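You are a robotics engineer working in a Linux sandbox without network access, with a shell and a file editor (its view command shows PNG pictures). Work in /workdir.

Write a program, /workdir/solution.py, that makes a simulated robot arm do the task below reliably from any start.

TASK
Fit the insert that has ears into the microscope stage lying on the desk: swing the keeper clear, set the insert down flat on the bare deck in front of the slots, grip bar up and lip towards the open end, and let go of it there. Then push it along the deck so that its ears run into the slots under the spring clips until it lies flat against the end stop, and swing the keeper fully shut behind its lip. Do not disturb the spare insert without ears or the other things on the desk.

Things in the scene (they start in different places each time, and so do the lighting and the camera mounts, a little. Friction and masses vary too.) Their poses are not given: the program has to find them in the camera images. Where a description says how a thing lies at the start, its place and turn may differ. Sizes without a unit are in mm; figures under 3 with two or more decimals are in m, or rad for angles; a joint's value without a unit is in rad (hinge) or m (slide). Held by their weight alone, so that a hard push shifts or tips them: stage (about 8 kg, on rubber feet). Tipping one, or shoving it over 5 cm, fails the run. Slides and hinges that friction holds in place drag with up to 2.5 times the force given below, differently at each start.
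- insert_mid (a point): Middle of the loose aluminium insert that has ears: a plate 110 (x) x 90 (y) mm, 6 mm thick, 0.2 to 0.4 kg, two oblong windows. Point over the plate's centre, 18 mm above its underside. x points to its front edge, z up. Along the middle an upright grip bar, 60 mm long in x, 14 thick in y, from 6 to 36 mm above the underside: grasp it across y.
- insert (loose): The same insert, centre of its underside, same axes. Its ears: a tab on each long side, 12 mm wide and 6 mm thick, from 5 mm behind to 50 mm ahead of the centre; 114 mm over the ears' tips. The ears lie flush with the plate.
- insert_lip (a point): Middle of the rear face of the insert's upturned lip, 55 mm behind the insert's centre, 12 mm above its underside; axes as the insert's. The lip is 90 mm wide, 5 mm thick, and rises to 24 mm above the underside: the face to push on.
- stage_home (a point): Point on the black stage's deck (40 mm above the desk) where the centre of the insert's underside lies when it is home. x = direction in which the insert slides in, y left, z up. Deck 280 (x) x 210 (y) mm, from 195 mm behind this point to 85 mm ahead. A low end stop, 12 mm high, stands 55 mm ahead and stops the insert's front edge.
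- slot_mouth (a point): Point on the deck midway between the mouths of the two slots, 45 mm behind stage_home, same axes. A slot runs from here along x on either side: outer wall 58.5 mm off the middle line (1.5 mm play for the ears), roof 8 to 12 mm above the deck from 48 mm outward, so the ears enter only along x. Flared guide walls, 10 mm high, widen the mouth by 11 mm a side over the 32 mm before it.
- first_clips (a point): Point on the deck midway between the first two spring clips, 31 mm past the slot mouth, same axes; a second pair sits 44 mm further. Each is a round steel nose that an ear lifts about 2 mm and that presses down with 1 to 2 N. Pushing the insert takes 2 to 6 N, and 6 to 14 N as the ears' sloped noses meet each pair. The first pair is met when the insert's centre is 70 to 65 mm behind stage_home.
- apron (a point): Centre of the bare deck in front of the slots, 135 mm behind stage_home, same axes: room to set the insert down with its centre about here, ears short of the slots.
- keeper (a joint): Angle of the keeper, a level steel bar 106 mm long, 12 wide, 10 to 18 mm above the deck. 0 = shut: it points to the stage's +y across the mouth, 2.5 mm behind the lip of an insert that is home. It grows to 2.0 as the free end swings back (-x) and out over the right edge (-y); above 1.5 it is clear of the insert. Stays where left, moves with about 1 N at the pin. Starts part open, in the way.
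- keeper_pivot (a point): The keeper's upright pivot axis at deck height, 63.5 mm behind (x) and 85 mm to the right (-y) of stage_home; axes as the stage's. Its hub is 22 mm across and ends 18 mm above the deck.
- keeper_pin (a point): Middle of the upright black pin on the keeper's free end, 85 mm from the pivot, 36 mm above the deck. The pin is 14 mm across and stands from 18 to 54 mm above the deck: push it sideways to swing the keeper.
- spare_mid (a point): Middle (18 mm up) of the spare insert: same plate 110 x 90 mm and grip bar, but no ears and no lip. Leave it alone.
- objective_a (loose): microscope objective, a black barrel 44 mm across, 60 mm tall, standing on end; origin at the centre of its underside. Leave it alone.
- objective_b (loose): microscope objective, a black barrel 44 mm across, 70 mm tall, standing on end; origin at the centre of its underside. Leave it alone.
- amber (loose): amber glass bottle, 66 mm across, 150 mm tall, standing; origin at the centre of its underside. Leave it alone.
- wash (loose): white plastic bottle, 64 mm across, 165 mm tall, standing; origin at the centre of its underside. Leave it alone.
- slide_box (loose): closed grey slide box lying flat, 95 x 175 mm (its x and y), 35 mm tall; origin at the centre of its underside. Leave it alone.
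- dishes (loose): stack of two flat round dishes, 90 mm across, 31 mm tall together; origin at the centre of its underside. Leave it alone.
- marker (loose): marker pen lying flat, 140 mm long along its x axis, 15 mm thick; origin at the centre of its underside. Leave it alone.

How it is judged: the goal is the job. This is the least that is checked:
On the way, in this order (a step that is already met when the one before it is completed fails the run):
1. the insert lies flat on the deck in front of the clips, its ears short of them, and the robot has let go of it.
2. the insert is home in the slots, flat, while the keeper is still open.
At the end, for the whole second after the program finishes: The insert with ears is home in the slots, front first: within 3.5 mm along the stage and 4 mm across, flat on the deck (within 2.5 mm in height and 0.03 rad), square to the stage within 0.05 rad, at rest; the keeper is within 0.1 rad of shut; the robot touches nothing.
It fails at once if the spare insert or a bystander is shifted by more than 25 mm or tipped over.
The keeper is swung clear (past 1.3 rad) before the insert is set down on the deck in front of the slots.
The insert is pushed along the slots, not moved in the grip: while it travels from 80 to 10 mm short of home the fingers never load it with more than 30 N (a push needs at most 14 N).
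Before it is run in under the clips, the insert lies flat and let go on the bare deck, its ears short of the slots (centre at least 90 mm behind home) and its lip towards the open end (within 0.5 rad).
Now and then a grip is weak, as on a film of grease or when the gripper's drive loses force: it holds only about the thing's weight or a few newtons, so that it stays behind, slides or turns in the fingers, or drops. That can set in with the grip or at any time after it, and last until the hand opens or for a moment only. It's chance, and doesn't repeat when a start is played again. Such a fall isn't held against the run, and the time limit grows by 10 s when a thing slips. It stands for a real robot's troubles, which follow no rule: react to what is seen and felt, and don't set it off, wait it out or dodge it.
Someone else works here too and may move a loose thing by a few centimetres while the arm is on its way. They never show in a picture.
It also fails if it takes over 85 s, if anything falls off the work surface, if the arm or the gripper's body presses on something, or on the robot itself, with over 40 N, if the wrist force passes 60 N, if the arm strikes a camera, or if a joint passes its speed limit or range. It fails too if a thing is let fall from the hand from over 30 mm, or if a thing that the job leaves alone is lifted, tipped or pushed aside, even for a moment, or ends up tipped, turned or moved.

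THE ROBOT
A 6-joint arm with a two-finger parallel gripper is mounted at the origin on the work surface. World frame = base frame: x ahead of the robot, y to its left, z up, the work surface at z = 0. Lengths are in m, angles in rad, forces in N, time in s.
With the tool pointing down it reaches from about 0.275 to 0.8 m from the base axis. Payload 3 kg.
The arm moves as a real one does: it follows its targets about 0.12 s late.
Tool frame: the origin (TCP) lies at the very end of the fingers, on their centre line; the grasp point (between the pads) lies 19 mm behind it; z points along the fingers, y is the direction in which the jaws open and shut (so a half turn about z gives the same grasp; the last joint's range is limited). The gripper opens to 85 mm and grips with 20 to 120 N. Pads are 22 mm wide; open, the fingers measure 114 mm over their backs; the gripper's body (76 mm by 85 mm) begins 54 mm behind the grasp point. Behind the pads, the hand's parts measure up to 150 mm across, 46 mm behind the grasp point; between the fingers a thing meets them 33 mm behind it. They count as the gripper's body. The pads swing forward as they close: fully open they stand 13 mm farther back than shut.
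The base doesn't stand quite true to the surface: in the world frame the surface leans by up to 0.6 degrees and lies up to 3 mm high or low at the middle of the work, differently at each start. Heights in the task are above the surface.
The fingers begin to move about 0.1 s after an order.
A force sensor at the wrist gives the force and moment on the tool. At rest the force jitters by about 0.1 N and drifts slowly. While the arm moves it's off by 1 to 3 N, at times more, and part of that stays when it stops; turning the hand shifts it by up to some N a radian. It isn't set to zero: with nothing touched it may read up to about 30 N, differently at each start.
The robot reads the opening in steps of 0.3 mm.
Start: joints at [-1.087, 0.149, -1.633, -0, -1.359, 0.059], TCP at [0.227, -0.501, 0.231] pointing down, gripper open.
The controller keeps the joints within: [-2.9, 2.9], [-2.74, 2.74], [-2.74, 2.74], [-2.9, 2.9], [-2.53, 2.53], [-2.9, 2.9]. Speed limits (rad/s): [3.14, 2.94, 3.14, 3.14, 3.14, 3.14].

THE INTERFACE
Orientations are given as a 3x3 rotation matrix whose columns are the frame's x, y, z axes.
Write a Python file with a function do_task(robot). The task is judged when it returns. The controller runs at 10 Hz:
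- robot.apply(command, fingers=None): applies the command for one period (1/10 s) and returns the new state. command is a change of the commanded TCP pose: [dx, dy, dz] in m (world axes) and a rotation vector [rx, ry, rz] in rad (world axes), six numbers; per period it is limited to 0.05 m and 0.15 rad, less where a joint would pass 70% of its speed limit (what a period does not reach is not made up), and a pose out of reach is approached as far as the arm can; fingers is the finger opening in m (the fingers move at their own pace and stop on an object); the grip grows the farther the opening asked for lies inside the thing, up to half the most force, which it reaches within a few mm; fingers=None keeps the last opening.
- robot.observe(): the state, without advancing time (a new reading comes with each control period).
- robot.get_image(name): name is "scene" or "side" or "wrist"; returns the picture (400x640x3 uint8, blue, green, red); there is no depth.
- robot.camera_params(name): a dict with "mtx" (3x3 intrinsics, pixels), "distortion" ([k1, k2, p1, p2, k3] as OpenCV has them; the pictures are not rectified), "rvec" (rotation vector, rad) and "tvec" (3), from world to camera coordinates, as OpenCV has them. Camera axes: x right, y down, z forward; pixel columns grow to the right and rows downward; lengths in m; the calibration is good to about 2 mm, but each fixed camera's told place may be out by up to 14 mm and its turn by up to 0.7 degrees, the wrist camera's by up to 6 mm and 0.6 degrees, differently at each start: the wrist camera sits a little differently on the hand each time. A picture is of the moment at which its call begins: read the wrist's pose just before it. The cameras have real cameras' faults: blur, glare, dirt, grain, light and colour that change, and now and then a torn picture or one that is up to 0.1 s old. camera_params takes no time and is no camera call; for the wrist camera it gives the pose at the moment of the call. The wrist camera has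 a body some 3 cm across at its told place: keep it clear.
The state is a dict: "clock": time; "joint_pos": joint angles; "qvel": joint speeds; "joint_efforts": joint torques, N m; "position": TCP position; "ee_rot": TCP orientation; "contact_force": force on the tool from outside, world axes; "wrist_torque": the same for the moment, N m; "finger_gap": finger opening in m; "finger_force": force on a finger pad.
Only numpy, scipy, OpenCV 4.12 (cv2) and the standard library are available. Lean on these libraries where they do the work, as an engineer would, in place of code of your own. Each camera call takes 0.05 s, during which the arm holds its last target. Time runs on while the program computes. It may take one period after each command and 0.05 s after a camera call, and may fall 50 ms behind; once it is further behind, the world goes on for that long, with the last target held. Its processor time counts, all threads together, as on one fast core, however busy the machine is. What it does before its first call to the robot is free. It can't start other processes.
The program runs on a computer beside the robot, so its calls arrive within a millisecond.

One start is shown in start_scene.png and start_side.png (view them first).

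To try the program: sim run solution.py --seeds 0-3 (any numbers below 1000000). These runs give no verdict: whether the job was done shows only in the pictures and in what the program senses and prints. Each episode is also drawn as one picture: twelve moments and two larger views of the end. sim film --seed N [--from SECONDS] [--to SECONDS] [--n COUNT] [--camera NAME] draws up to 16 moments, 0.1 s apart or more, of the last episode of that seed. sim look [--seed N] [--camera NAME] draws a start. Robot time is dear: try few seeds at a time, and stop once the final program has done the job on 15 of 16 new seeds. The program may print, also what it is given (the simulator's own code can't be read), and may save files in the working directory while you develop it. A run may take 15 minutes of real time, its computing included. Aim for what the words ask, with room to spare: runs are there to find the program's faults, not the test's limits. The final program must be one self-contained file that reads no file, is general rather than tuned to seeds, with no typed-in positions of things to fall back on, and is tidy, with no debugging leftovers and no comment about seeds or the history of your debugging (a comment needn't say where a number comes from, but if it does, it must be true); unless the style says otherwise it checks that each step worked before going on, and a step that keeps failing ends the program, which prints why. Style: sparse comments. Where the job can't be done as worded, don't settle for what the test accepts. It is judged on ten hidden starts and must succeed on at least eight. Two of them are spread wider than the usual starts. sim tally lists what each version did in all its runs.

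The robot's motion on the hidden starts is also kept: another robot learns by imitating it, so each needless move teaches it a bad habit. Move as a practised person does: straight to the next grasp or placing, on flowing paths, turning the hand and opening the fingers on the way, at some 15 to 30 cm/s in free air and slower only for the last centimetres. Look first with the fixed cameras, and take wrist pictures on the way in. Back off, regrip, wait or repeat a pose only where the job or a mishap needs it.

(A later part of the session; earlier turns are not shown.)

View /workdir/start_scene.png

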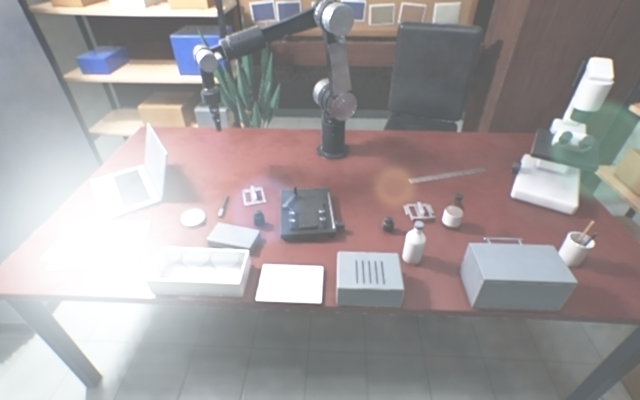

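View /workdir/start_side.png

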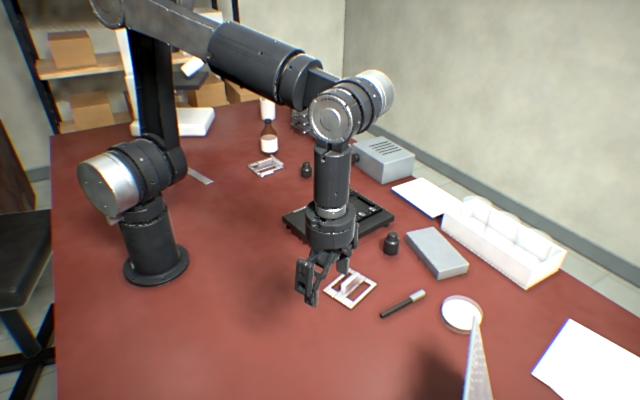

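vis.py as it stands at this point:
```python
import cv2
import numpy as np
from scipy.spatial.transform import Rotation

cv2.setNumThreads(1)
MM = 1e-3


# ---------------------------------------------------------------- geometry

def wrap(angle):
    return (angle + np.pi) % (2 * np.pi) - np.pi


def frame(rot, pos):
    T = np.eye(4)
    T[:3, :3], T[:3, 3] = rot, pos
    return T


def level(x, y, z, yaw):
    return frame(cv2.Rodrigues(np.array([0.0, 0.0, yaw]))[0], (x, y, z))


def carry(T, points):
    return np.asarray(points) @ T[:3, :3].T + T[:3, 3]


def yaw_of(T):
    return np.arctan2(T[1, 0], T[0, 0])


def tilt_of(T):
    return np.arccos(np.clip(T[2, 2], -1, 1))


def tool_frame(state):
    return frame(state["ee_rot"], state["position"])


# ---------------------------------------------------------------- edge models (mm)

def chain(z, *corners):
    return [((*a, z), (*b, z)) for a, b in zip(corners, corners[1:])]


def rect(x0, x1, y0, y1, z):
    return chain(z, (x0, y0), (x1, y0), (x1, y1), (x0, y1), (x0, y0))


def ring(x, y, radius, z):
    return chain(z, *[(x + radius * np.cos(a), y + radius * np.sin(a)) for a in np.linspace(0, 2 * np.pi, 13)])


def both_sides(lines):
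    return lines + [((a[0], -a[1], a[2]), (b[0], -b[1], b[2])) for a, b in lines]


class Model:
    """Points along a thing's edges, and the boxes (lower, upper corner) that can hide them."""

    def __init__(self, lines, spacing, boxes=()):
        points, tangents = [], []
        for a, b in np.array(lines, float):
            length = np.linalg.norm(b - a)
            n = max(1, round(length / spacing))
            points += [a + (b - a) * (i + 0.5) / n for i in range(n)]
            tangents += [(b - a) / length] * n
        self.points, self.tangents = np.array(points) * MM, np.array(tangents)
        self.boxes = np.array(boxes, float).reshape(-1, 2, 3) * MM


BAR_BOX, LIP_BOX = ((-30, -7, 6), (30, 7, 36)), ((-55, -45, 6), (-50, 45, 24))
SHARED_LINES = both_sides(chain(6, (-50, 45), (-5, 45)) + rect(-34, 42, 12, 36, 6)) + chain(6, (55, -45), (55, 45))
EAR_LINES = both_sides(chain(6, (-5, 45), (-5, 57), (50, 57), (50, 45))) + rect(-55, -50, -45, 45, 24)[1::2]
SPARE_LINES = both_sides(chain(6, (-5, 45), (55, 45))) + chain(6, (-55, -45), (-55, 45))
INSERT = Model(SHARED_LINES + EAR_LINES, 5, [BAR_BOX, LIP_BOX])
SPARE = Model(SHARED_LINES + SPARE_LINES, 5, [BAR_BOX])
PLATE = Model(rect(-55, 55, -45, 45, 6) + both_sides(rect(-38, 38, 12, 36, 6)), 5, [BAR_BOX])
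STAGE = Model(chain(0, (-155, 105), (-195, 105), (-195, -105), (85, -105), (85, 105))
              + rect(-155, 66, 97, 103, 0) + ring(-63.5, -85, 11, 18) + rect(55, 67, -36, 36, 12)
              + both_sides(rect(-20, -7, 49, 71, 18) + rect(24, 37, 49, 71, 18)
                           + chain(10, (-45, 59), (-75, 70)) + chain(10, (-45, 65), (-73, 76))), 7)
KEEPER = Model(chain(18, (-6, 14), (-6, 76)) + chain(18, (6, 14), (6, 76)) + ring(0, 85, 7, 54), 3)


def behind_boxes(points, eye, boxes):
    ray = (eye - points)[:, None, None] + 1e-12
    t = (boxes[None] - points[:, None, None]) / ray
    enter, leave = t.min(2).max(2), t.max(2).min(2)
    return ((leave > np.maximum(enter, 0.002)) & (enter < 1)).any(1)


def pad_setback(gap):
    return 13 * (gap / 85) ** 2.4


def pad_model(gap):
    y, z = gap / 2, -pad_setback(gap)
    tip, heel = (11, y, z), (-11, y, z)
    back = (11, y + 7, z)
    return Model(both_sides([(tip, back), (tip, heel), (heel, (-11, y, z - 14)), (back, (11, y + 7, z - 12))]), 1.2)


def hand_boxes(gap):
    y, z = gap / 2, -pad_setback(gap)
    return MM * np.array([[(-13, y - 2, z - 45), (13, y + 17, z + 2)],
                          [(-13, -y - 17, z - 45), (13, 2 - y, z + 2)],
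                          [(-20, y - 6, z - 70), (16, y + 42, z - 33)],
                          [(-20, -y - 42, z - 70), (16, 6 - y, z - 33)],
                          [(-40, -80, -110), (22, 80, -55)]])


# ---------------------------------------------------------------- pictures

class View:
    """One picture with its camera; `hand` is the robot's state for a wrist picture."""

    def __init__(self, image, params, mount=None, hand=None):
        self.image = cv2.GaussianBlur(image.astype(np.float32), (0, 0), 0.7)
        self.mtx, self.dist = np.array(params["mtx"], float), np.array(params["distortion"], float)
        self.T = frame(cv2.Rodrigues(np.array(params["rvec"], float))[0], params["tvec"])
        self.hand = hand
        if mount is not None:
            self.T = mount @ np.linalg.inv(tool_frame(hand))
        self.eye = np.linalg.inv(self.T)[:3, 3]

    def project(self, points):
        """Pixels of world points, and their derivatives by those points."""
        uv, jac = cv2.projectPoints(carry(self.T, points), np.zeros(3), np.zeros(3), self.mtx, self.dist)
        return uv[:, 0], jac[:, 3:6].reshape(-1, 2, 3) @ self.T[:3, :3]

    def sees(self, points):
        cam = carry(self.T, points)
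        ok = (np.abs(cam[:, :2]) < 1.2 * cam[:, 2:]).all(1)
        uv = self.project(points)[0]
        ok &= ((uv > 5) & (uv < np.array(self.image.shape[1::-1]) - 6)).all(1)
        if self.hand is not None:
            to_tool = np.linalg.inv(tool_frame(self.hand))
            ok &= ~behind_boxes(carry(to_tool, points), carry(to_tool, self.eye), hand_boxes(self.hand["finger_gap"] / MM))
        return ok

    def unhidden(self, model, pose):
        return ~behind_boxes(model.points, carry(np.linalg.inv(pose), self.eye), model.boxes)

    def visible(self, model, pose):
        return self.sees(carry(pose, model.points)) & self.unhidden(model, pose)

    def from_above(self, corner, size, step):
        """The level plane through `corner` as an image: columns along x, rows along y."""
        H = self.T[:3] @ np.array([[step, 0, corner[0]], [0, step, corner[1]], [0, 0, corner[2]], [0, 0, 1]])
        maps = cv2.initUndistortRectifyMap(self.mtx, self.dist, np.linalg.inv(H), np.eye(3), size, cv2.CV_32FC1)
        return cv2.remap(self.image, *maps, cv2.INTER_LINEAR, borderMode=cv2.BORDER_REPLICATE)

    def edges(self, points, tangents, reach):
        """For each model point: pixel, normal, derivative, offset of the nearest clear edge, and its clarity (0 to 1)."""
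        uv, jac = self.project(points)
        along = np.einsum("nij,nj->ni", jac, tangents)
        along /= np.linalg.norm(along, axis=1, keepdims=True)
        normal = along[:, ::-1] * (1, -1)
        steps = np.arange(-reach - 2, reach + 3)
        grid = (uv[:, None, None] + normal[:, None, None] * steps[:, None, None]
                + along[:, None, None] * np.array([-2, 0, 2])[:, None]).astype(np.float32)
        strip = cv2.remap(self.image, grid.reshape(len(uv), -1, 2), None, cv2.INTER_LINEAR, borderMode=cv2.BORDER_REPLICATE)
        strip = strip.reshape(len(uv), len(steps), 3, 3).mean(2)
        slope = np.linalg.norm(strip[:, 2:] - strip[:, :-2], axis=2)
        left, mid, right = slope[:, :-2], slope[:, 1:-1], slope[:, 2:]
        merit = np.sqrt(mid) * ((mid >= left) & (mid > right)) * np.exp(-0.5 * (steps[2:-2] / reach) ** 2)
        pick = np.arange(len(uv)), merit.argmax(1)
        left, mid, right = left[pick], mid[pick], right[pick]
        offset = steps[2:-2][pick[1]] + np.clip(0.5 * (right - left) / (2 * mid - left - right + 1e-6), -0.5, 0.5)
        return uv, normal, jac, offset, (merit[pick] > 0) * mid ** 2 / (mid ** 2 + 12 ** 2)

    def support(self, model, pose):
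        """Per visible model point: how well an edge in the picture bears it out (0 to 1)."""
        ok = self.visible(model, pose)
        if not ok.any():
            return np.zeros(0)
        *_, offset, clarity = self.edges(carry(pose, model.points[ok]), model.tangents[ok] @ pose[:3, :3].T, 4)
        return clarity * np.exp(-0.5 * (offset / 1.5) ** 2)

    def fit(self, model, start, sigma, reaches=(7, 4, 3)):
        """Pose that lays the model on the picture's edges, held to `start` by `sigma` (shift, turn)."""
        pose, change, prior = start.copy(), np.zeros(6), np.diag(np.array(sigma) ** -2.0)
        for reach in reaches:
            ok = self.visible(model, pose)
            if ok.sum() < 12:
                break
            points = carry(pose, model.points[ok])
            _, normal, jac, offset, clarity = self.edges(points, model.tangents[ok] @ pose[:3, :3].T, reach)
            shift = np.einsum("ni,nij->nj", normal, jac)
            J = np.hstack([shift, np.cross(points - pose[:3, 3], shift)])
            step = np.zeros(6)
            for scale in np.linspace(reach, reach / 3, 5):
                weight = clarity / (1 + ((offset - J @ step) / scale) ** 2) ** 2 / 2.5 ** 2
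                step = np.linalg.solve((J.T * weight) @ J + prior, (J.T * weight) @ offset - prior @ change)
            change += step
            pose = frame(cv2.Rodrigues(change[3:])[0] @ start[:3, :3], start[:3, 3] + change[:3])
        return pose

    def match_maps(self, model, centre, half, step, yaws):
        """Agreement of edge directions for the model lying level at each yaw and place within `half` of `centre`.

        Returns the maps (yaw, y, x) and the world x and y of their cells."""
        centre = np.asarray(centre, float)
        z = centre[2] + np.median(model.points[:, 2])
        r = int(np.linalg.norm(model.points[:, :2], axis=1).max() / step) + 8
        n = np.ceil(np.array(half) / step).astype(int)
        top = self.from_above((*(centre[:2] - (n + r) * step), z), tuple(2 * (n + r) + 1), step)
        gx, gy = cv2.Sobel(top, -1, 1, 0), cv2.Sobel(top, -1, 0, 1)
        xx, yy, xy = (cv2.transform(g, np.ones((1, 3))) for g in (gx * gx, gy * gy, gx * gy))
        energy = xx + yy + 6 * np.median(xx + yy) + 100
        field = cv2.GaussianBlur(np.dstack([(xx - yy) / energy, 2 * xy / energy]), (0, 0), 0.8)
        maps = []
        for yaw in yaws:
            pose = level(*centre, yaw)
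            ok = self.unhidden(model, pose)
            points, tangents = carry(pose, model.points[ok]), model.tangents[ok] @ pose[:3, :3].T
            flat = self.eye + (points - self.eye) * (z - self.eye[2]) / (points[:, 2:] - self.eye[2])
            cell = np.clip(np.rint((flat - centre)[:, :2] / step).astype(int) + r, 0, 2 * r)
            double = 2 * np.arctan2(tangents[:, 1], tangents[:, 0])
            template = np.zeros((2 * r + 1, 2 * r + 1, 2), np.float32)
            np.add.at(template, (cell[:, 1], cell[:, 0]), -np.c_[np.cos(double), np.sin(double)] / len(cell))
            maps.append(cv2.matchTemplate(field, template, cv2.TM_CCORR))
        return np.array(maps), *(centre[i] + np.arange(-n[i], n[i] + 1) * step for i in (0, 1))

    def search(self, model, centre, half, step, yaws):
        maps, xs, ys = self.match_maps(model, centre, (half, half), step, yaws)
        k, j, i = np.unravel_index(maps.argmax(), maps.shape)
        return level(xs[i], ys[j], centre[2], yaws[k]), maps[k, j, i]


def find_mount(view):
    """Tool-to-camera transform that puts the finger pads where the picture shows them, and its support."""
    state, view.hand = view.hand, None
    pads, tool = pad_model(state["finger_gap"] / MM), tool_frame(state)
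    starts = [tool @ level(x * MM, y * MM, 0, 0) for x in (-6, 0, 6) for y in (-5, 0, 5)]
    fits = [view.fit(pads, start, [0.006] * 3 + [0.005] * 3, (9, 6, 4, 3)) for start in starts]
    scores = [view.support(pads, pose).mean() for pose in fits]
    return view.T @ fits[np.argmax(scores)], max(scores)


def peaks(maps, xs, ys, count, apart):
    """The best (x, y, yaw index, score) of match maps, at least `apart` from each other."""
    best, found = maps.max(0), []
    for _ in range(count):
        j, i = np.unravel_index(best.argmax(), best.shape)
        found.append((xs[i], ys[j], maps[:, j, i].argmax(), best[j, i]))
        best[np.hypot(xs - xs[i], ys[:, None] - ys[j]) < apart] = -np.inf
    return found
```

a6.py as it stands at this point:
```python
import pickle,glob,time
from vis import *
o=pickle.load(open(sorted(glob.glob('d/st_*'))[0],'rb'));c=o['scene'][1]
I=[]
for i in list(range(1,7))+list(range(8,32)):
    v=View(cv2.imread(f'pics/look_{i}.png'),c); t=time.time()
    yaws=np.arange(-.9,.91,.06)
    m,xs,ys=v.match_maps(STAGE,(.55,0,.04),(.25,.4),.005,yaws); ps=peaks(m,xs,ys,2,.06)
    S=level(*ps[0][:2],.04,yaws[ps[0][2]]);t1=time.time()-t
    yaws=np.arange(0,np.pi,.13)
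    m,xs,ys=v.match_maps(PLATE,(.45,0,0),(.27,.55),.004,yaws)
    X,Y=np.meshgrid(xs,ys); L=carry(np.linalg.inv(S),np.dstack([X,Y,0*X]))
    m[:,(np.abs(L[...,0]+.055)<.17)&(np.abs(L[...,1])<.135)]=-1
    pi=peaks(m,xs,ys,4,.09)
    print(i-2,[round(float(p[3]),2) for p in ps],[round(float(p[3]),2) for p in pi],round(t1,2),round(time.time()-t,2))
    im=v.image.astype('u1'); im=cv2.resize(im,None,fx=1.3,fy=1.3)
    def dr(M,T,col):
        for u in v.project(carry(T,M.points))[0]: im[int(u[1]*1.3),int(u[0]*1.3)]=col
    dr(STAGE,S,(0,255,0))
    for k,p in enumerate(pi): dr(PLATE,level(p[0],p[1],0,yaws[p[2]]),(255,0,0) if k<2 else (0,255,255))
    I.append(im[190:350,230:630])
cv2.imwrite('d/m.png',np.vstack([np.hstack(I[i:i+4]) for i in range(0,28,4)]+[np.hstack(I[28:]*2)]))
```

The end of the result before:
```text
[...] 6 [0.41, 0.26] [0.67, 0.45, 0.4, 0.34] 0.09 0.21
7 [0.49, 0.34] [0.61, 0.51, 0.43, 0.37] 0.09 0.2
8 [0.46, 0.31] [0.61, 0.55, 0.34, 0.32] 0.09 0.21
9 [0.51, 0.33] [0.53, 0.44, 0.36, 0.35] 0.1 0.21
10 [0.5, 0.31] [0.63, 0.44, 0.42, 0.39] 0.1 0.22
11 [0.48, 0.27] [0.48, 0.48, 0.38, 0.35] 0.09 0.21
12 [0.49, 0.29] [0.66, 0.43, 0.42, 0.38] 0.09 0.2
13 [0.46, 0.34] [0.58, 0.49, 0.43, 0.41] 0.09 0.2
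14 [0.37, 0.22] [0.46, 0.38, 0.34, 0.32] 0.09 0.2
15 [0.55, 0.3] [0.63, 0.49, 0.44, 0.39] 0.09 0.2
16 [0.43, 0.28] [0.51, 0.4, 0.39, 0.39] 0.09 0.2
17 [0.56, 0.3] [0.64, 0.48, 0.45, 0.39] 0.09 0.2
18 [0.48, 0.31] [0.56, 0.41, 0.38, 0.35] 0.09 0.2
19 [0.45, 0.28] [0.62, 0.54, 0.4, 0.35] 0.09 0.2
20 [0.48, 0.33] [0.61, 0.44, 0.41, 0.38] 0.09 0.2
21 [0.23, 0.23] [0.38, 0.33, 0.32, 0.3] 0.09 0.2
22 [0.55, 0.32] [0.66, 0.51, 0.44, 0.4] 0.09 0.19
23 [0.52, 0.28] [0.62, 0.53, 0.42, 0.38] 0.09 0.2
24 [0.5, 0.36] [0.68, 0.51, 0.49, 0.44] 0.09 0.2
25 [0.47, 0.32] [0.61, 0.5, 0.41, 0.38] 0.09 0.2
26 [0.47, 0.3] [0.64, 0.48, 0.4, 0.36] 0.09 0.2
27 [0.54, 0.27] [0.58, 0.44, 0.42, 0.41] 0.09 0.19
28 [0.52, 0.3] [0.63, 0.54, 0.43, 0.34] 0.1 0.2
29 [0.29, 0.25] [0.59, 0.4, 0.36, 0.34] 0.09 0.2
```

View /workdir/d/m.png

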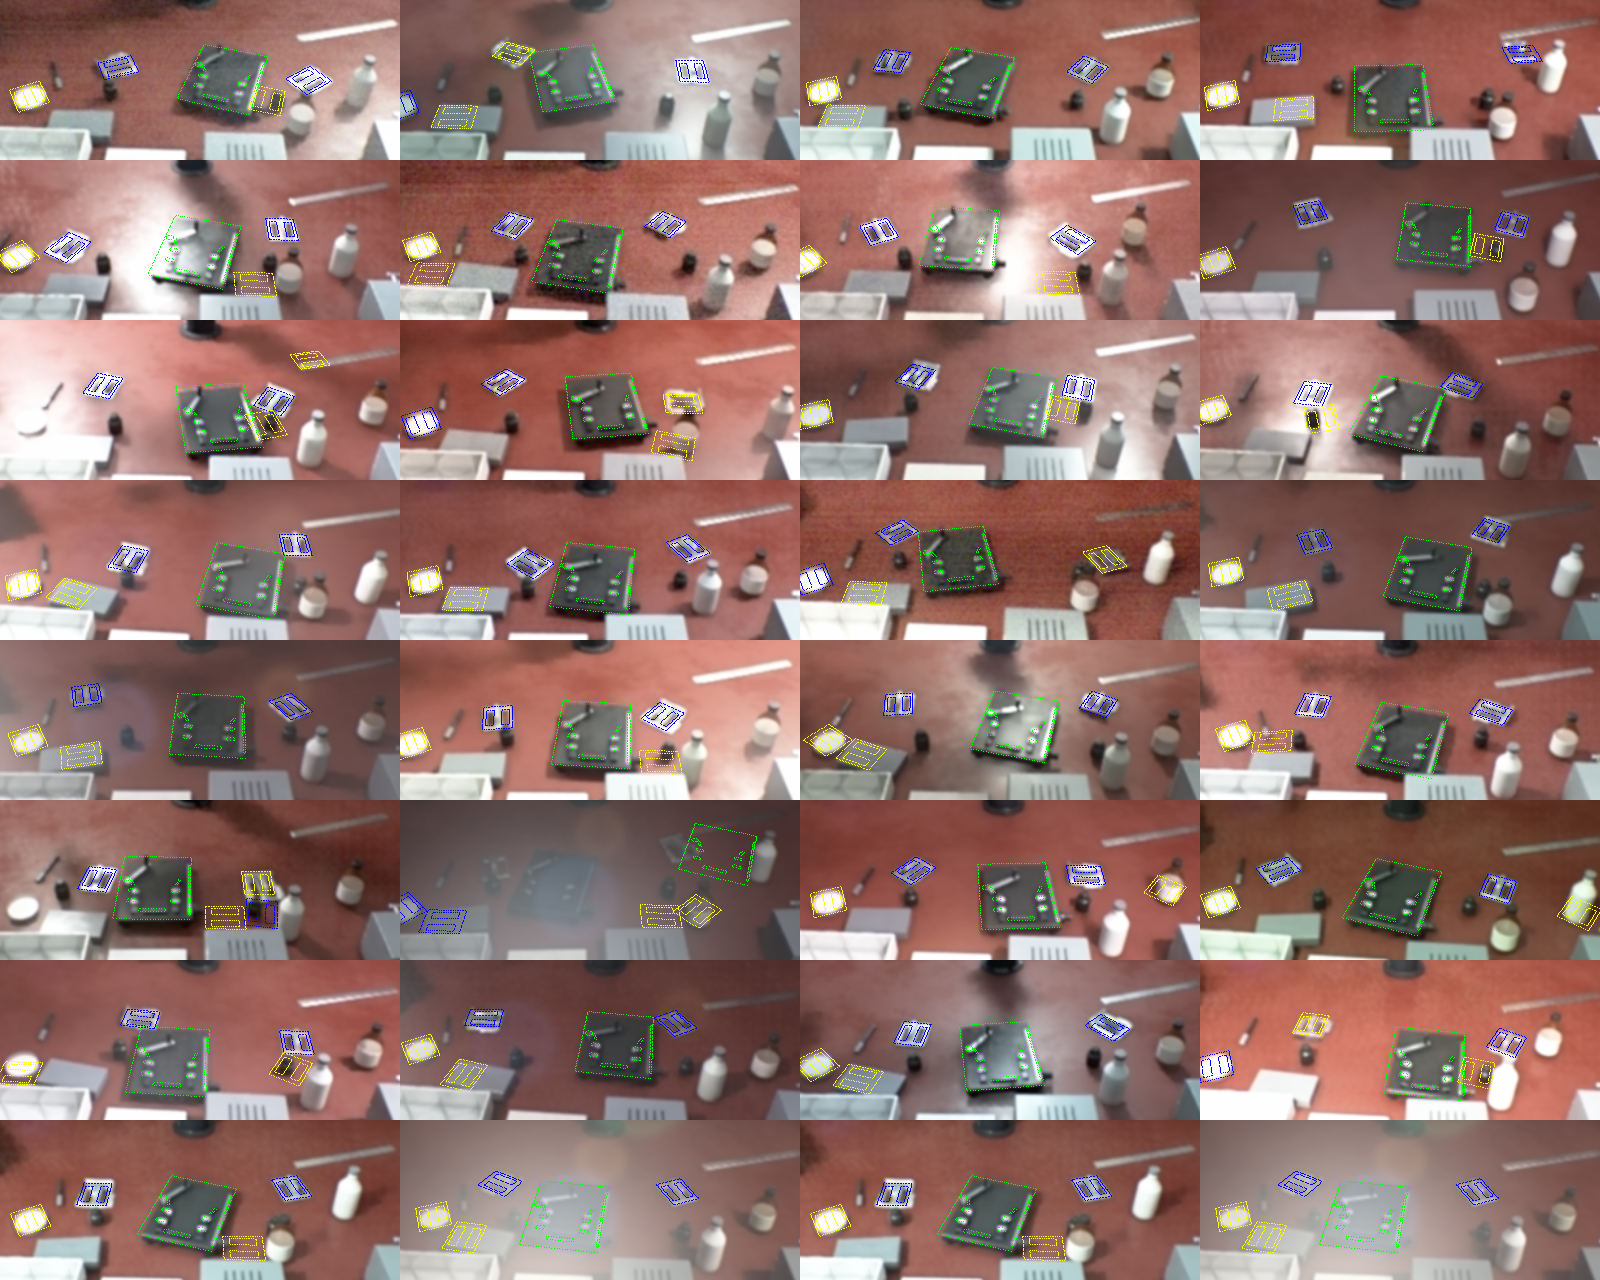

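```bash
cd /workdir; cat > a7.py <<'E'
import pickle,glob,time
from vis import *
o=pickle.load(open(sorted(glob.glob('d/st_*'))[0],'rb'));c=o['scene'][1]
rows=[]
for i in (23,31,16):
    v=View(cv2.imread(f'pics/look_{i}.png'),c)
    top=v.from_above((.2,-.5,.04),(130,200),.005)
    row=[top]
    for mode in (0,1,2):
        t=top.copy()
        if mode>=1: t=t-cv2.GaussianBlur(t,(0,0),6)
        if mode==2:
            g=t.mean(2,keepdims=True); t=g+2.5*(t-g)
        gx, gy = cv2.Sobel(t, -1, 1, 0), cv2.Sobel(t, -1, 0, 1)
        e=(gx*gx+gy*gy).sum(2); print(i,mode,np.percentile(e,[25,50,75,90]))
        row.append(np.dstack([255*e/(e+6*np.median(e)+(100 if mode==0 else 10))]*3))
    rows.append(np.hstack(row))
cv2.imwrite('d/m.png',cv2.resize(np.vstack(rows),None,fx=2.5,fy=2.5).astype('u1'))
E
python3 a7.py
```

View /workdir/d/m.png

```text
23 0 [  49.71801758  109.53322983  412.70864105 2533.07333984]
23 1 [  15.06985688   50.93837166  326.56983185 2145.37468262]
23 2 [  29.54233551   97.3997879   572.24085999 2749.18774414]
31 0 [  71.78293419  169.22664642  752.75022888 9014.54619141]
31 1 [  14.54207754   88.16749573  727.49276733 7168.85795898]
31 2 [  30.64195728  153.35832214 1140.65283203 8214.30410156]
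16 0 [  666.44215393  1805.90222168  6375.19042969 42635.72070313]
16 1 [  749.19256592  2018.24658203  6521.30639648 35274.91367188]
16 2 [ 1180.05953979  2813.63110352  9433.09472656 40734.79453125]
```

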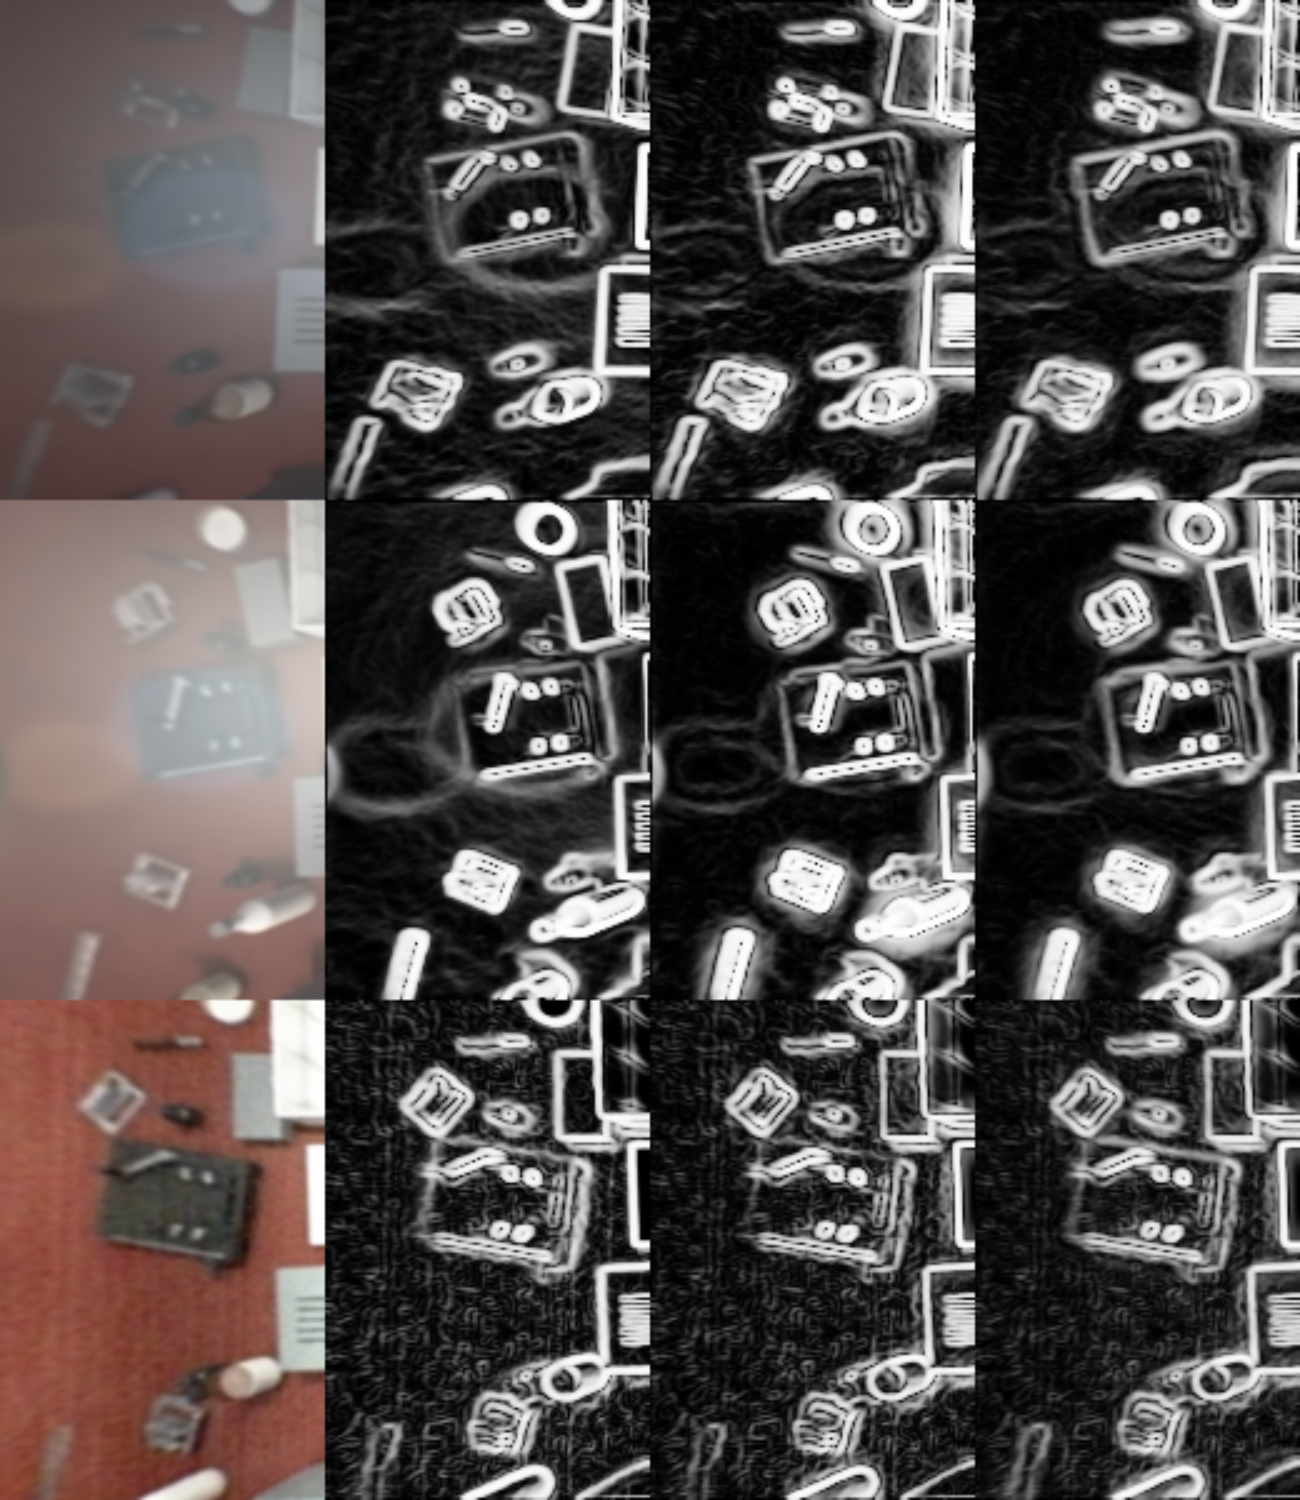

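```bash
cd /workdir; python3 - <<'E'
s=open('vis.py').read()
s=s.replace("        gx, gy = cv2.Sobel(top","        top = cv2.transform(top, CHROMA_BOOST)\n        gx, gy = cv2.Sobel(top")
s=s.replace("6 * np.median(xx + yy) + 100","3 * np.median((xx + yy)[::3, ::3]) + 30")
s=s.replace("MM = 1e-3\n","MM = 1e-3\nCHROMA_BOOST = 2.5 * np.eye(3) - 0.5\n")
open('vis.py','w').write(s)
s=open('a6.py').read()
s=s.replace("yaws=np.arange(0,np.pi,.13)","yaws=np.arange(-np.pi,np.pi,.13)").replace("PLATE","INSERT")
s=s.replace("    pi=peaks","    m[:,np.hypot(X,Y)>.72]=-1\n    pi=peaks")
open('a6.py','w').write(s)
E
python3 a6.py
```

View /workdir/d/m.png

```text
-1 [0.54, 0.33] [0.54, 0.5, 0.34, 0.27] 0.11 0.37
0 [0.53, 0.34] [0.49, 0.44, 0.34, 0.32] 0.11 0.35
1 [0.58, 0.34] [0.6, 0.52, 0.37, 0.32] 0.1 0.34
2 [0.58, 0.3] [0.53, 0.5, 0.4, 0.36] 0.09 0.33
3 [0.39, 0.28] [0.54, 0.54, 0.4, 0.31] 0.11 0.37
4 [0.49, 0.37] [0.52, 0.48, 0.28, 0.28] 0.11 0.38
6 [0.48, 0.31] [0.56, 0.56, 0.34, 0.3] 0.12 0.38
7 [0.56, 0.4] [0.57, 0.56, 0.4, 0.37] 0.11 0.38
8 [0.54, 0.36] [0.63, 0.55, 0.32, 0.28] 0.12 0.39
9 [0.6, 0.39] [0.59, 0.41, 0.33, 0.29] 0.11 0.37
10 [0.58, 0.35] [0.55, 0.54, 0.36, 0.35] 0.11 0.38
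11 [0.54, 0.31] [0.49, 0.48, 0.32, 0.31] 0.11 0.36
12 [0.56, 0.33] [0.55, 0.55, 0.29, 0.28] 0.11 0.36
13 [0.56, 0.35] [0.59, 0.52, 0.32, 0.31] 0.11 0.37
14 [0.48, 0.29] [0.48, 0.4, 0.31, 0.3] 0.11 0.37
15 [0.61, 0.33] [0.53, 0.53, 0.34, 0.34] 0.11 0.37
16 [0.52, 0.36] [0.56, 0.55, 0.36, 0.35] 0.12 0.38
17 [0.63, 0.34] [0.66, 0.57, 0.4, 0.37] 0.11 0.38
18 [0.52, 0.34] [0.55, 0.47, 0.31, 0.3] 0.11 0.37
19 [0.55, 0.33] [0.61, 0.53, 0.42, 0.39] 0.11 0.38
20 [0.56, 0.37] [0.57, 0.53, 0.43, 0.39] 0.12 0.38
21 [0.37, 0.27] [0.54, 0.32, 0.32, 0.29] 0.11 0.38
22 [0.59, 0.35] [0.65, 0.62, 0.47, 0.42] 0.12 0.38
23 [0.61, 0.32] [0.67, 0.52, 0.36, 0.32] 0.12 0.39
24 [0.56, 0.41] [0.62, 0.56, 0.43, 0.33] 0.11 0.37
25 [0.56, 0.36] [0.56, 0.51, 0.36, 0.3] 0.11 0.36
26 [0.51, 0.32] [0.57, 0.54, 0.32, 0.3] 0.11 0.37
27 [0.6, 0.3] [0.48, 0.47, 0.39, 0.38] 0.11 0.37
28 [0.6, 0.34] [0.64, 0.6, 0.39, 0.38] 0.11 0.37
29 [0.41, 0.32] [0.56, 0.49, 0.3, 0.28] 0.12 0.38
```

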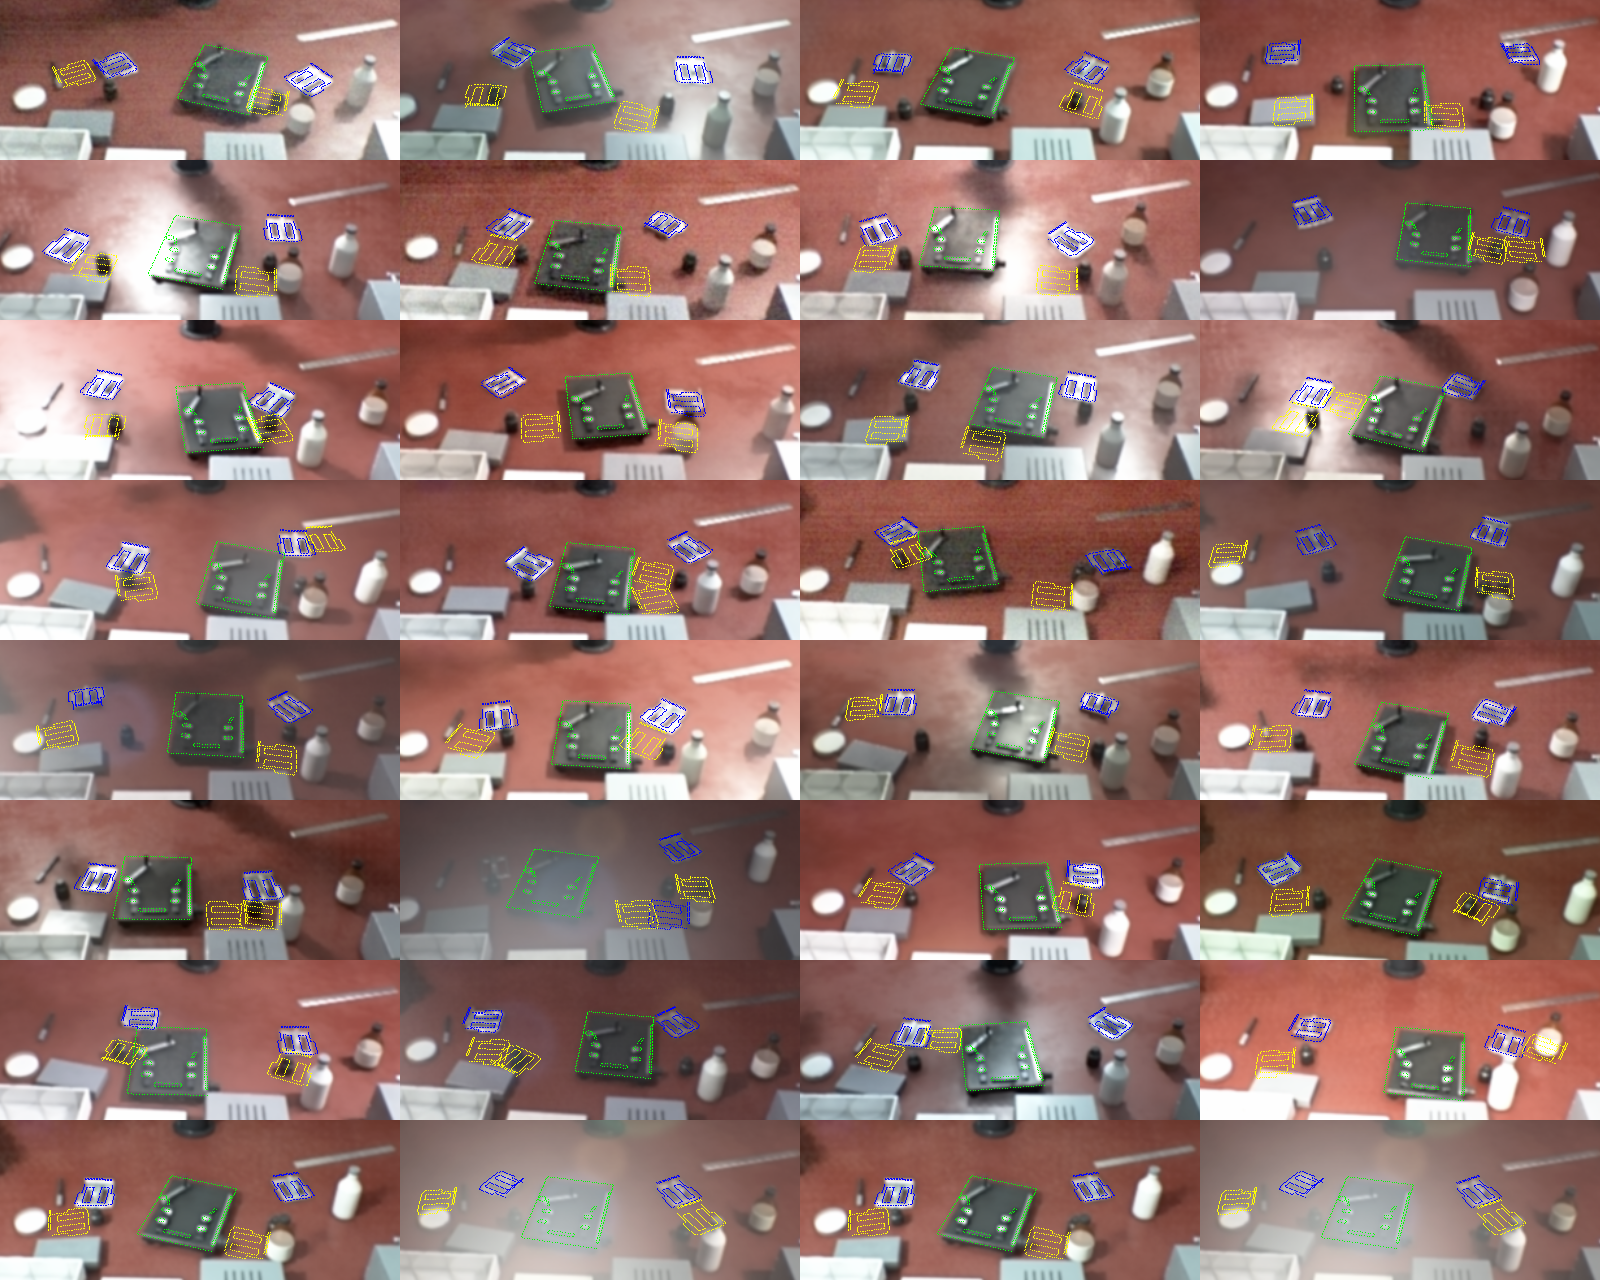

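```bash
cd /workdir; cat >> vis.py <<'E'


def keeper_frame(stage, angle):
    return stage @ level(-0.0635, -0.085, 0, angle)


def read_keeper(view, stage):
    """Keeper angle and its support."""
    angles = np.arange(-0.06, 2.08, 0.02)
    poses = [keeper_frame(stage, a) for a in angles]
    points = np.vstack([carry(T, KEEPER.points) for T in poses])
    tangents = np.vstack([KEEPER.tangents @ T[:3, :3].T for T in poses])
    *_, offset, clarity = view.edges(points, tangents, 3)
    scores = (clarity * np.exp(-0.5 * (offset / 1.5) ** 2) * view.sees(points)).reshape(len(angles), -1).mean(1)
    return angles[scores.argmax()], scores.max()
E
cat > a8.py <<'E'
import pickle,glob,time
from vis import *
np.set_printoptions(precision=4,suppress=True,linewidth=200)
SIG=[.05,.05,.005,.01,.01,.3]
for k,f in enumerate(sorted(glob.glob('d/sv_*'))):
    log,tr=pickle.load(open(f,'rb'))
    W=[l for l in log if l[0]=='wrist']
    _,s,c,im=W[0]; M,sc=find_mount(View(im,c,None,s))
    v=View(np.mean([l[3] for l in log[:3]],0),log[0][2])
    S,sc=v.search(STAGE,(.55,0,.04),.25,.005,np.arange(-.9,.9,.06)); print('stage',S[:3,3],yaw_of(S),read_keeper(v,S))
    yaws=np.arange(-np.pi,np.pi,.13)
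    m,xs,ys=v.match_maps(INSERT,(.45,0,0),(.2,.45),.004,yaws)
    X,Y=np.meshgrid(xs,ys); L=carry(np.linalg.inv(S),np.dstack([X,Y,0*X]))
    m[:,(np.abs(L[...,0]+.055)<.17)&(np.abs(L[...,1])<.135)]=-1
    for i in range(2,18):
        _,s,c,im=W[i]; v=View(im,c,M,s); t=time.time()
        Q,sc=v.search(STAGE,S[:3,3],.05,.003,yaw_of(S)+np.arange(-.12,.13,.04))
        F=v.fit(STAGE,Q,SIG); su=v.support(STAGE,F);t1=time.time()-t
        print(' st',i,F[:3,3],round(yaw_of(F),4),round(len(su)/len(STAGE.points),2),su.mean().round(2),np.round(read_keeper(v,F),2),round(t1,3),round(time.time()-t,3))
    for x,y,kk,sc in peaks(m,xs,ys,2,.09):
        print('cand',x,y,yaws[kk],sc)
        for i in range(19):
            _,s,c,im=W[i]; v=View(im,c,M,s); t=time.time()
            if v.visible(PLATE,level(x,y,0,0)).mean()<.4: continue
            Q,sc=v.search(PLATE,(x,y,0),.06,.003,np.arange(0,np.pi,.12))
            r=[]
            for mod in (INSERT,SPARE):
                for fl in (0,np.pi):
                    F=v.fit(mod,Q@level(0,0,0,fl),SIG); su=v.support(mod,F); r.append((su.mean(),len(su)/len(mod.points),F))
            b=max(r,key=lambda a:a[0])
            print('  ',i,round(float(sc),2),np.round([a[0] for a in r],2),round(b[1],2),b[2][:3,3],round(yaw_of(b[2]),3),round(time.time()-t,3))
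E
python3 a8.py
```

```text
stage [0.55  0.085 0.04 ] -0.3000000000000006 (np.float64(1.1600000000000001), np.float64(0.8503183596938237))
 st 2 [0.5508 0.0343 0.04  ] -0.2543 0.18 0.48 [1.88 0.28] 0.025 0.046
 st 3 [0.5583 0.0346 0.0401] -0.2683 0.23 0.48 [1.68 0.32] 0.023 0.044
 st 4 [0.5755 0.0935 0.0417] -0.2639 0.3 0.72 [1.06 0.44] 0.024 0.045
 st 5 [0.5752 0.0859 0.0405] -0.2623 0.8 0.69 [1.1  0.53] 0.025 0.046
 st 6 [0.5763 0.0856 0.0377] -0.2655 0.81 0.81 [1.1  0.69] 0.026 0.049
 st 7 [0.5752 0.0855 0.0389] -0.2667 0.73 0.73 [1.1  0.68] 0.027 0.049
 st 8 [0.5754 0.0853 0.0393] -0.2672 0.53 0.75 [1.1  0.63] 0.024 0.045
 st 9 [0.5762 0.0851 0.0396] -0.2683 0.37 0.78 [1.1  0.54] 0.024 0.046
 st 10 [0.5752 0.0861 0.0387] -0.2627 0.47 0.66 [1.1  0.61] 0.025 0.047
 st 11 [0.5746 0.086  0.0381] -0.2574 0.43 0.65 [1.1  0.65] 0.025 0.047
 st 12 [0.5753 0.0853 0.0376] -0.2587 0.37 0.7 [1.1  0.64] 0.025 0.047
 st 13 [0.5754 0.0849 0.0379] -0.2631 0.48 0.59 [1.1  0.68] 0.025 0.047
 st 14 [0.5751 0.0848 0.0369] -0.264 0.63 0.65 [1.1  0.66] 0.027 0.049
 st 15 [0.5742 0.0852 0.036 ] -0.2628 0.7 0.76 [1.1  0.72] 0.024 0.046
 st 16 [0.5752 0.0842 0.0384] -0.2672 0.58 0.53 [1.1 0.7] 0.025 0.048
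 st 17 [0.5761 0.0832 0.0384] -0.259 0.54 0.68 [1.06 0.8 ] 0.025 0.046
cand 0.462 0.376 -0.9315926535897949 0.56169796
   16 0.62 [0.56 0.66 0.77 0.75] 0.66 [0.4895 0.3623 0.0038] 2.262 0.051
   17 0.37 [0.49 0.64 0.69 0.8 ] 0.41 [0.4869 0.3674 0.0019] -0.882 0.048
   18 0.44 [0.61 0.67 0.82 0.96] 0.47 [0.4895 0.3639 0.0027] -0.883 0.047
cand 0.41800000000000004 -0.256 2.1884073464102025 0.5160755
   0 0.58 [0.91 0.64 0.67 0.74] 0.68 [ 0.4429 -0.2546  0.0032] 2.145 0.049
   1 0.62 [0.59 0.44 0.59 0.52] 0.9 [ 0.4405 -0.2591  0.0086] 2.164 0.052
   2 0.64 [0.63 0.45 0.6  0.58] 0.93 [ 0.4436 -0.2556  0.0074] 2.157 0.052
   3 0.67 [0.86 0.6  0.81 0.71] 1.0 [ 0.4446 -0.2549  0.0015] 2.145 0.052
   4 0.58 [0.61 0.35 0.47 0.45] 1.0 [ 0.4485 -0.2442  0.0084] 2.15 0.052
   5 0.46 [0.81 0.45 0.64 0.64] 0.6 [ 0.4478 -0.2514  0.0013] 2.152 0.049
   6 0.43 [0.95 0.53 0.78 0.68] 0.52 [ 0.447  -0.2548 -0.0019] 2.15 0.049
   7 0.38 [0.9  0.56 0.75 0.65] 0.43 [ 0.4468 -0.2543 -0.002 ] 2.152 0.049
   10 0.39 [0.26 0.29 0.27 0.25] 0.05 [ 0.4084 -0.2904  0.    ] -1.889 0.044
   11 0.4 [0.68 0.29 0.49 0.48] 0.46 [ 0.4483 -0.2502  0.003 ] 2.137 0.048
   12 0.46 [0.95 0.59 0.79 0.7 ] 0.54 [ 0.4464 -0.2552 -0.0011] 2.149 0.048
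   13 0.52 [0.92 0.59 0.79 0.7 ] 0.68 [ 0.4466 -0.2549 -0.0011] 2.149 0.051
   14 0.63 [0.93 0.57 0.75 0.65] 0.71 [ 0.4467 -0.2546 -0.0008] 2.15 0.052
   15 0.66 [0.89 0.58 0.73 0.64] 0.8 [ 0.4468 -0.2548 -0.0007] 2.149 0.053
   16 0.45 [0.84 0.39 0.7  0.61] 0.36 [ 0.448  -0.2517  0.001 ] 2.161 0.049
stage [0.595 0.01  0.04 ] -0.24000000000000066 (np.float64(0.5800000000000001), np.float64(0.6908309415798713))
 st 2 [ 0.6133 -0.0053  0.0397] -0.2245 0.19 0.56 [2.04 0.23] 0.023 0.045
 st 3 [ 0.6122 -0.0035  0.0401] -0.2321 0.24 0.63 [0.7  0.37] 0.023 0.045
 st 4 [0.6168 0.0203 0.0387] -0.2116 0.4 0.65 [0.76 0.65] 0.024 0.045
 st 5 [0.6185 0.0173 0.038 ] -0.2204 0.71 0.77 [0.74 0.8 ] 0.025 0.046
 st 6 [0.6187 0.0164 0.0367] -0.2253 0.65 0.89 [0.74 0.92] 0.027 0.049
 st 7 [0.6186 0.0164 0.0361] -0.2268 0.58 0.88 [0.74 0.89] 0.023 0.045
 st 8 [0.6189 0.0165 0.0364] -0.227 0.53 0.87 [0.74 0.87] 0.026 0.047
 st 9 [0.6194 0.0168 0.0376] -0.224 0.45 0.86 [0.74 0.89] 0.025 0.047
 st 10 [0.6192 0.017  0.0376] -0.2227 0.38 0.79 [0.74 0.81] 0.024 0.045
 st 11 [0.6191 0.0174 0.0369] -0.2181 0.34 0.74 [0.74 0.91] 0.024 0.045
 st 12 [0.6192 0.0169 0.037 ] -0.2177 0.34 0.82 [0.74 0.84] 0.026 0.048
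 st 13 [0.6185 0.0161 0.0365] -0.2215 0.39 0.79 [0.72 0.87] 0.025 0.046
 st 14 [0.6179 0.016  0.0361] -0.2212 0.52 0.78 [0.72 0.88] 0.025 0.048
 st 15 [0.6175 0.0161 0.0353] -0.2196 0.57 0.83 [0.74 0.88] 0.027 0.049
 st 16 [0.6198 0.018  0.0384] -0.2172 0.49 0.54 [0.74 0.76] 0.024 0.046
 st 17 [0.6212 0.0132 0.0378] -0.2292 0.35 0.67 [0.7  0.27] 0.025 0.047
cand 0.398 0.304 -0.021592653589795674 0.54764473
   14 0.48 [0.38 0.53 0.7  0.65] 0.22 [0.4058 0.3456 0.0001] 1.553 0.047
   15 0.55 [0.65 0.61 0.97 0.87] 0.62 [0.417  0.3012 0.0024] -0.008 0.051
   16 0.85 [0.54 0.4  0.72 0.65] 0.91 [0.4184 0.3002 0.0043] 0.0 0.053
   17 0.86 [0.66 0.54 0.85 0.73] 1.0 [0.419  0.303  0.0016] 0.0 0.055
   18 0.84 [0.68 0.65 0.99 0.87] 1.0 [0.4197 0.303  0.0009] -0.004 0.053
cand 0.498 -0.392 -0.41159265358979535 0.50623083
   0 0.48 [0.7  0.95 0.82 0.8 ] 0.63 [ 0.524  -0.3764  0.0003] -0.466 0.048
   1 0.57 [0.29 0.7  0.42 0.4 ] 0.8 [ 0.5246 -0.3774 -0.001 ] -0.459 0.048
stage [ 0.655 -0.06   0.04 ] -0.12000000000000076 (np.float64(0.5800000000000001), np.float64(0.7752197486229521))
 st 2 [ 0.6554 -0.046   0.0398] -0.1081 0.23 0.66 [0.62 0.13] 0.023 0.045
 st 3 [ 0.6086 -0.0419  0.0407] -0.1245 0.33 0.32 [0.   0.24] 0.025 0.046
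 st 4 [ 0.6552 -0.0455  0.0345] -0.1261 0.43 0.62 [0.52 0.78] 0.023 0.045
 st 5 [ 0.6551 -0.0486  0.0364] -0.1264 0.39 0.63 [0.5  0.47] 0.026 0.048
 st 6 [ 0.6535 -0.0472  0.03  ] -0.1192 0.38 0.82 [0.48 0.38] 0.023 0.045
 st 7 [ 0.654  -0.0485  0.0334] -0.1195 0.35 0.81 [0.5  0.17] 0.024 0.046
 st 8 [ 0.6542 -0.0479  0.0331] -0.1182 0.3 0.85 [0.62 0.02] 0.023 0.043
 st 9 [ 0.6545 -0.0475  0.0336] -0.1169 0.28 0.89 [1.12 0.  ] 0.023 0.044
 st 10 [ 0.6561 -0.0425  0.0402] -0.11 0.24 0.61 [1.56 0.01] 0.023 0.044
 st 11 [ 0.6556 -0.0442  0.0378] -0.1126 0.23 0.61 [1.62 0.09] 0.024 0.046
 st 12 [ 0.655  -0.047   0.0353] -0.1169 0.28 0.74 [0.5 0.6] 0.024 0.047
 st 13 [ 0.6554 -0.0465  0.0377] -0.1203 0.34 0.64 [0.52 0.68] 0.025 0.046
 st 14 [ 0.6554 -0.0463  0.0378] -0.1184 0.41 0.6 [0.52 0.7 ] 0.022 0.043
 st 15 [ 0.6538 -0.0484  0.0324] -0.1145 0.46 0.75 [0.5  0.82] 0.022 0.044
 st 16 [ 0.6563 -0.0395  0.0408] -0.1139 0.33 0.49 [0.6  0.37] 0.023 0.045
 st 17 [ 0.6074 -0.0194  0.04  ] -0.0316 0.32 0.12 [-0.06  0.  ] 0.024 0.045
cand 0.446 -0.28800000000000003 -0.41159265358979535 0.5351557
   0 0.79 [0.63 0.72 0.87 0.96] 0.65 [ 0.4378 -0.2758 -0.0021] -0.415 0.049
   1 0.8 [0.53 0.54 0.72 0.81] 0.92 [ 0.4383 -0.276  -0.0022] -0.411 0.051
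   2 0.82 [0.49 0.62 0.73 0.85] 0.92 [ 0.4403 -0.2742 -0.0023] -0.408 0.054
   3 0.83 [0.56 0.76 0.86 0.98] 1.0 [ 0.4405 -0.2743 -0.0042] -0.414 0.051
   4 0.83 [0.49 0.59 0.61 0.75] 0.92 [ 0.4417 -0.2714 -0.0039] -0.41 0.052
   5 0.54 [0.52 0.58 0.78 0.89] 0.52 [ 0.4421 -0.2722 -0.003 ] -0.403 0.051
   13 0.64 [0.6  0.72 0.8  0.95] 0.55 [ 0.4417 -0.2736 -0.0033] -0.415 0.052
   14 0.71 [0.57 0.66 0.82 0.96] 0.71 [ 0.4416 -0.2746 -0.0041] -0.412 0.05
   15 0.75 [0.59 0.67 0.84 0.96] 0.76 [ 0.4415 -0.2746 -0.004 ] -0.412 0.053
cand 0.406 0.212 2.578407346410202 0.508733
   10 0.54 [0.53 0.62 0.59 0.67] 0.53 [ 0.4015  0.2245 -0.0003] -0.652 0.051
   11 0.55 [0.58 0.52 0.46 0.59] 0.77 [ 0.4016  0.2249 -0.0017] -0.643 0.051
   12 0.55 [0.86 0.7  0.77 0.81] 0.73 [ 0.4091  0.22   -0.0002] 2.486 0.048
   13 0.6 [0.65 0.53 0.57 0.61] 0.84 [0.4097 0.2178 0.0016] 2.487 0.048
   14 0.61 [0.7  0.52 0.62 0.61] 0.9 [0.4112 0.2165 0.0049] 2.483 0.05
   15 0.6 [0.85 0.53 0.75 0.68] 0.8 [0.4091 0.2195 0.0001] 2.488 0.05
   16 0.68 [0.69 0.48 0.77 0.71] 1.0 [ 0.4071  0.222  -0.    ] 2.494 0.051
   17 0.68 [0.91 0.59 0.8  0.74] 0.93 [0.4092 0.2212 0.0011] 2.491 0.054
   18 0.69 [0.97 0.58 0.91 0.77] 0.93 [ 0.4093  0.2204 -0.0003] 2.487 0.059
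```

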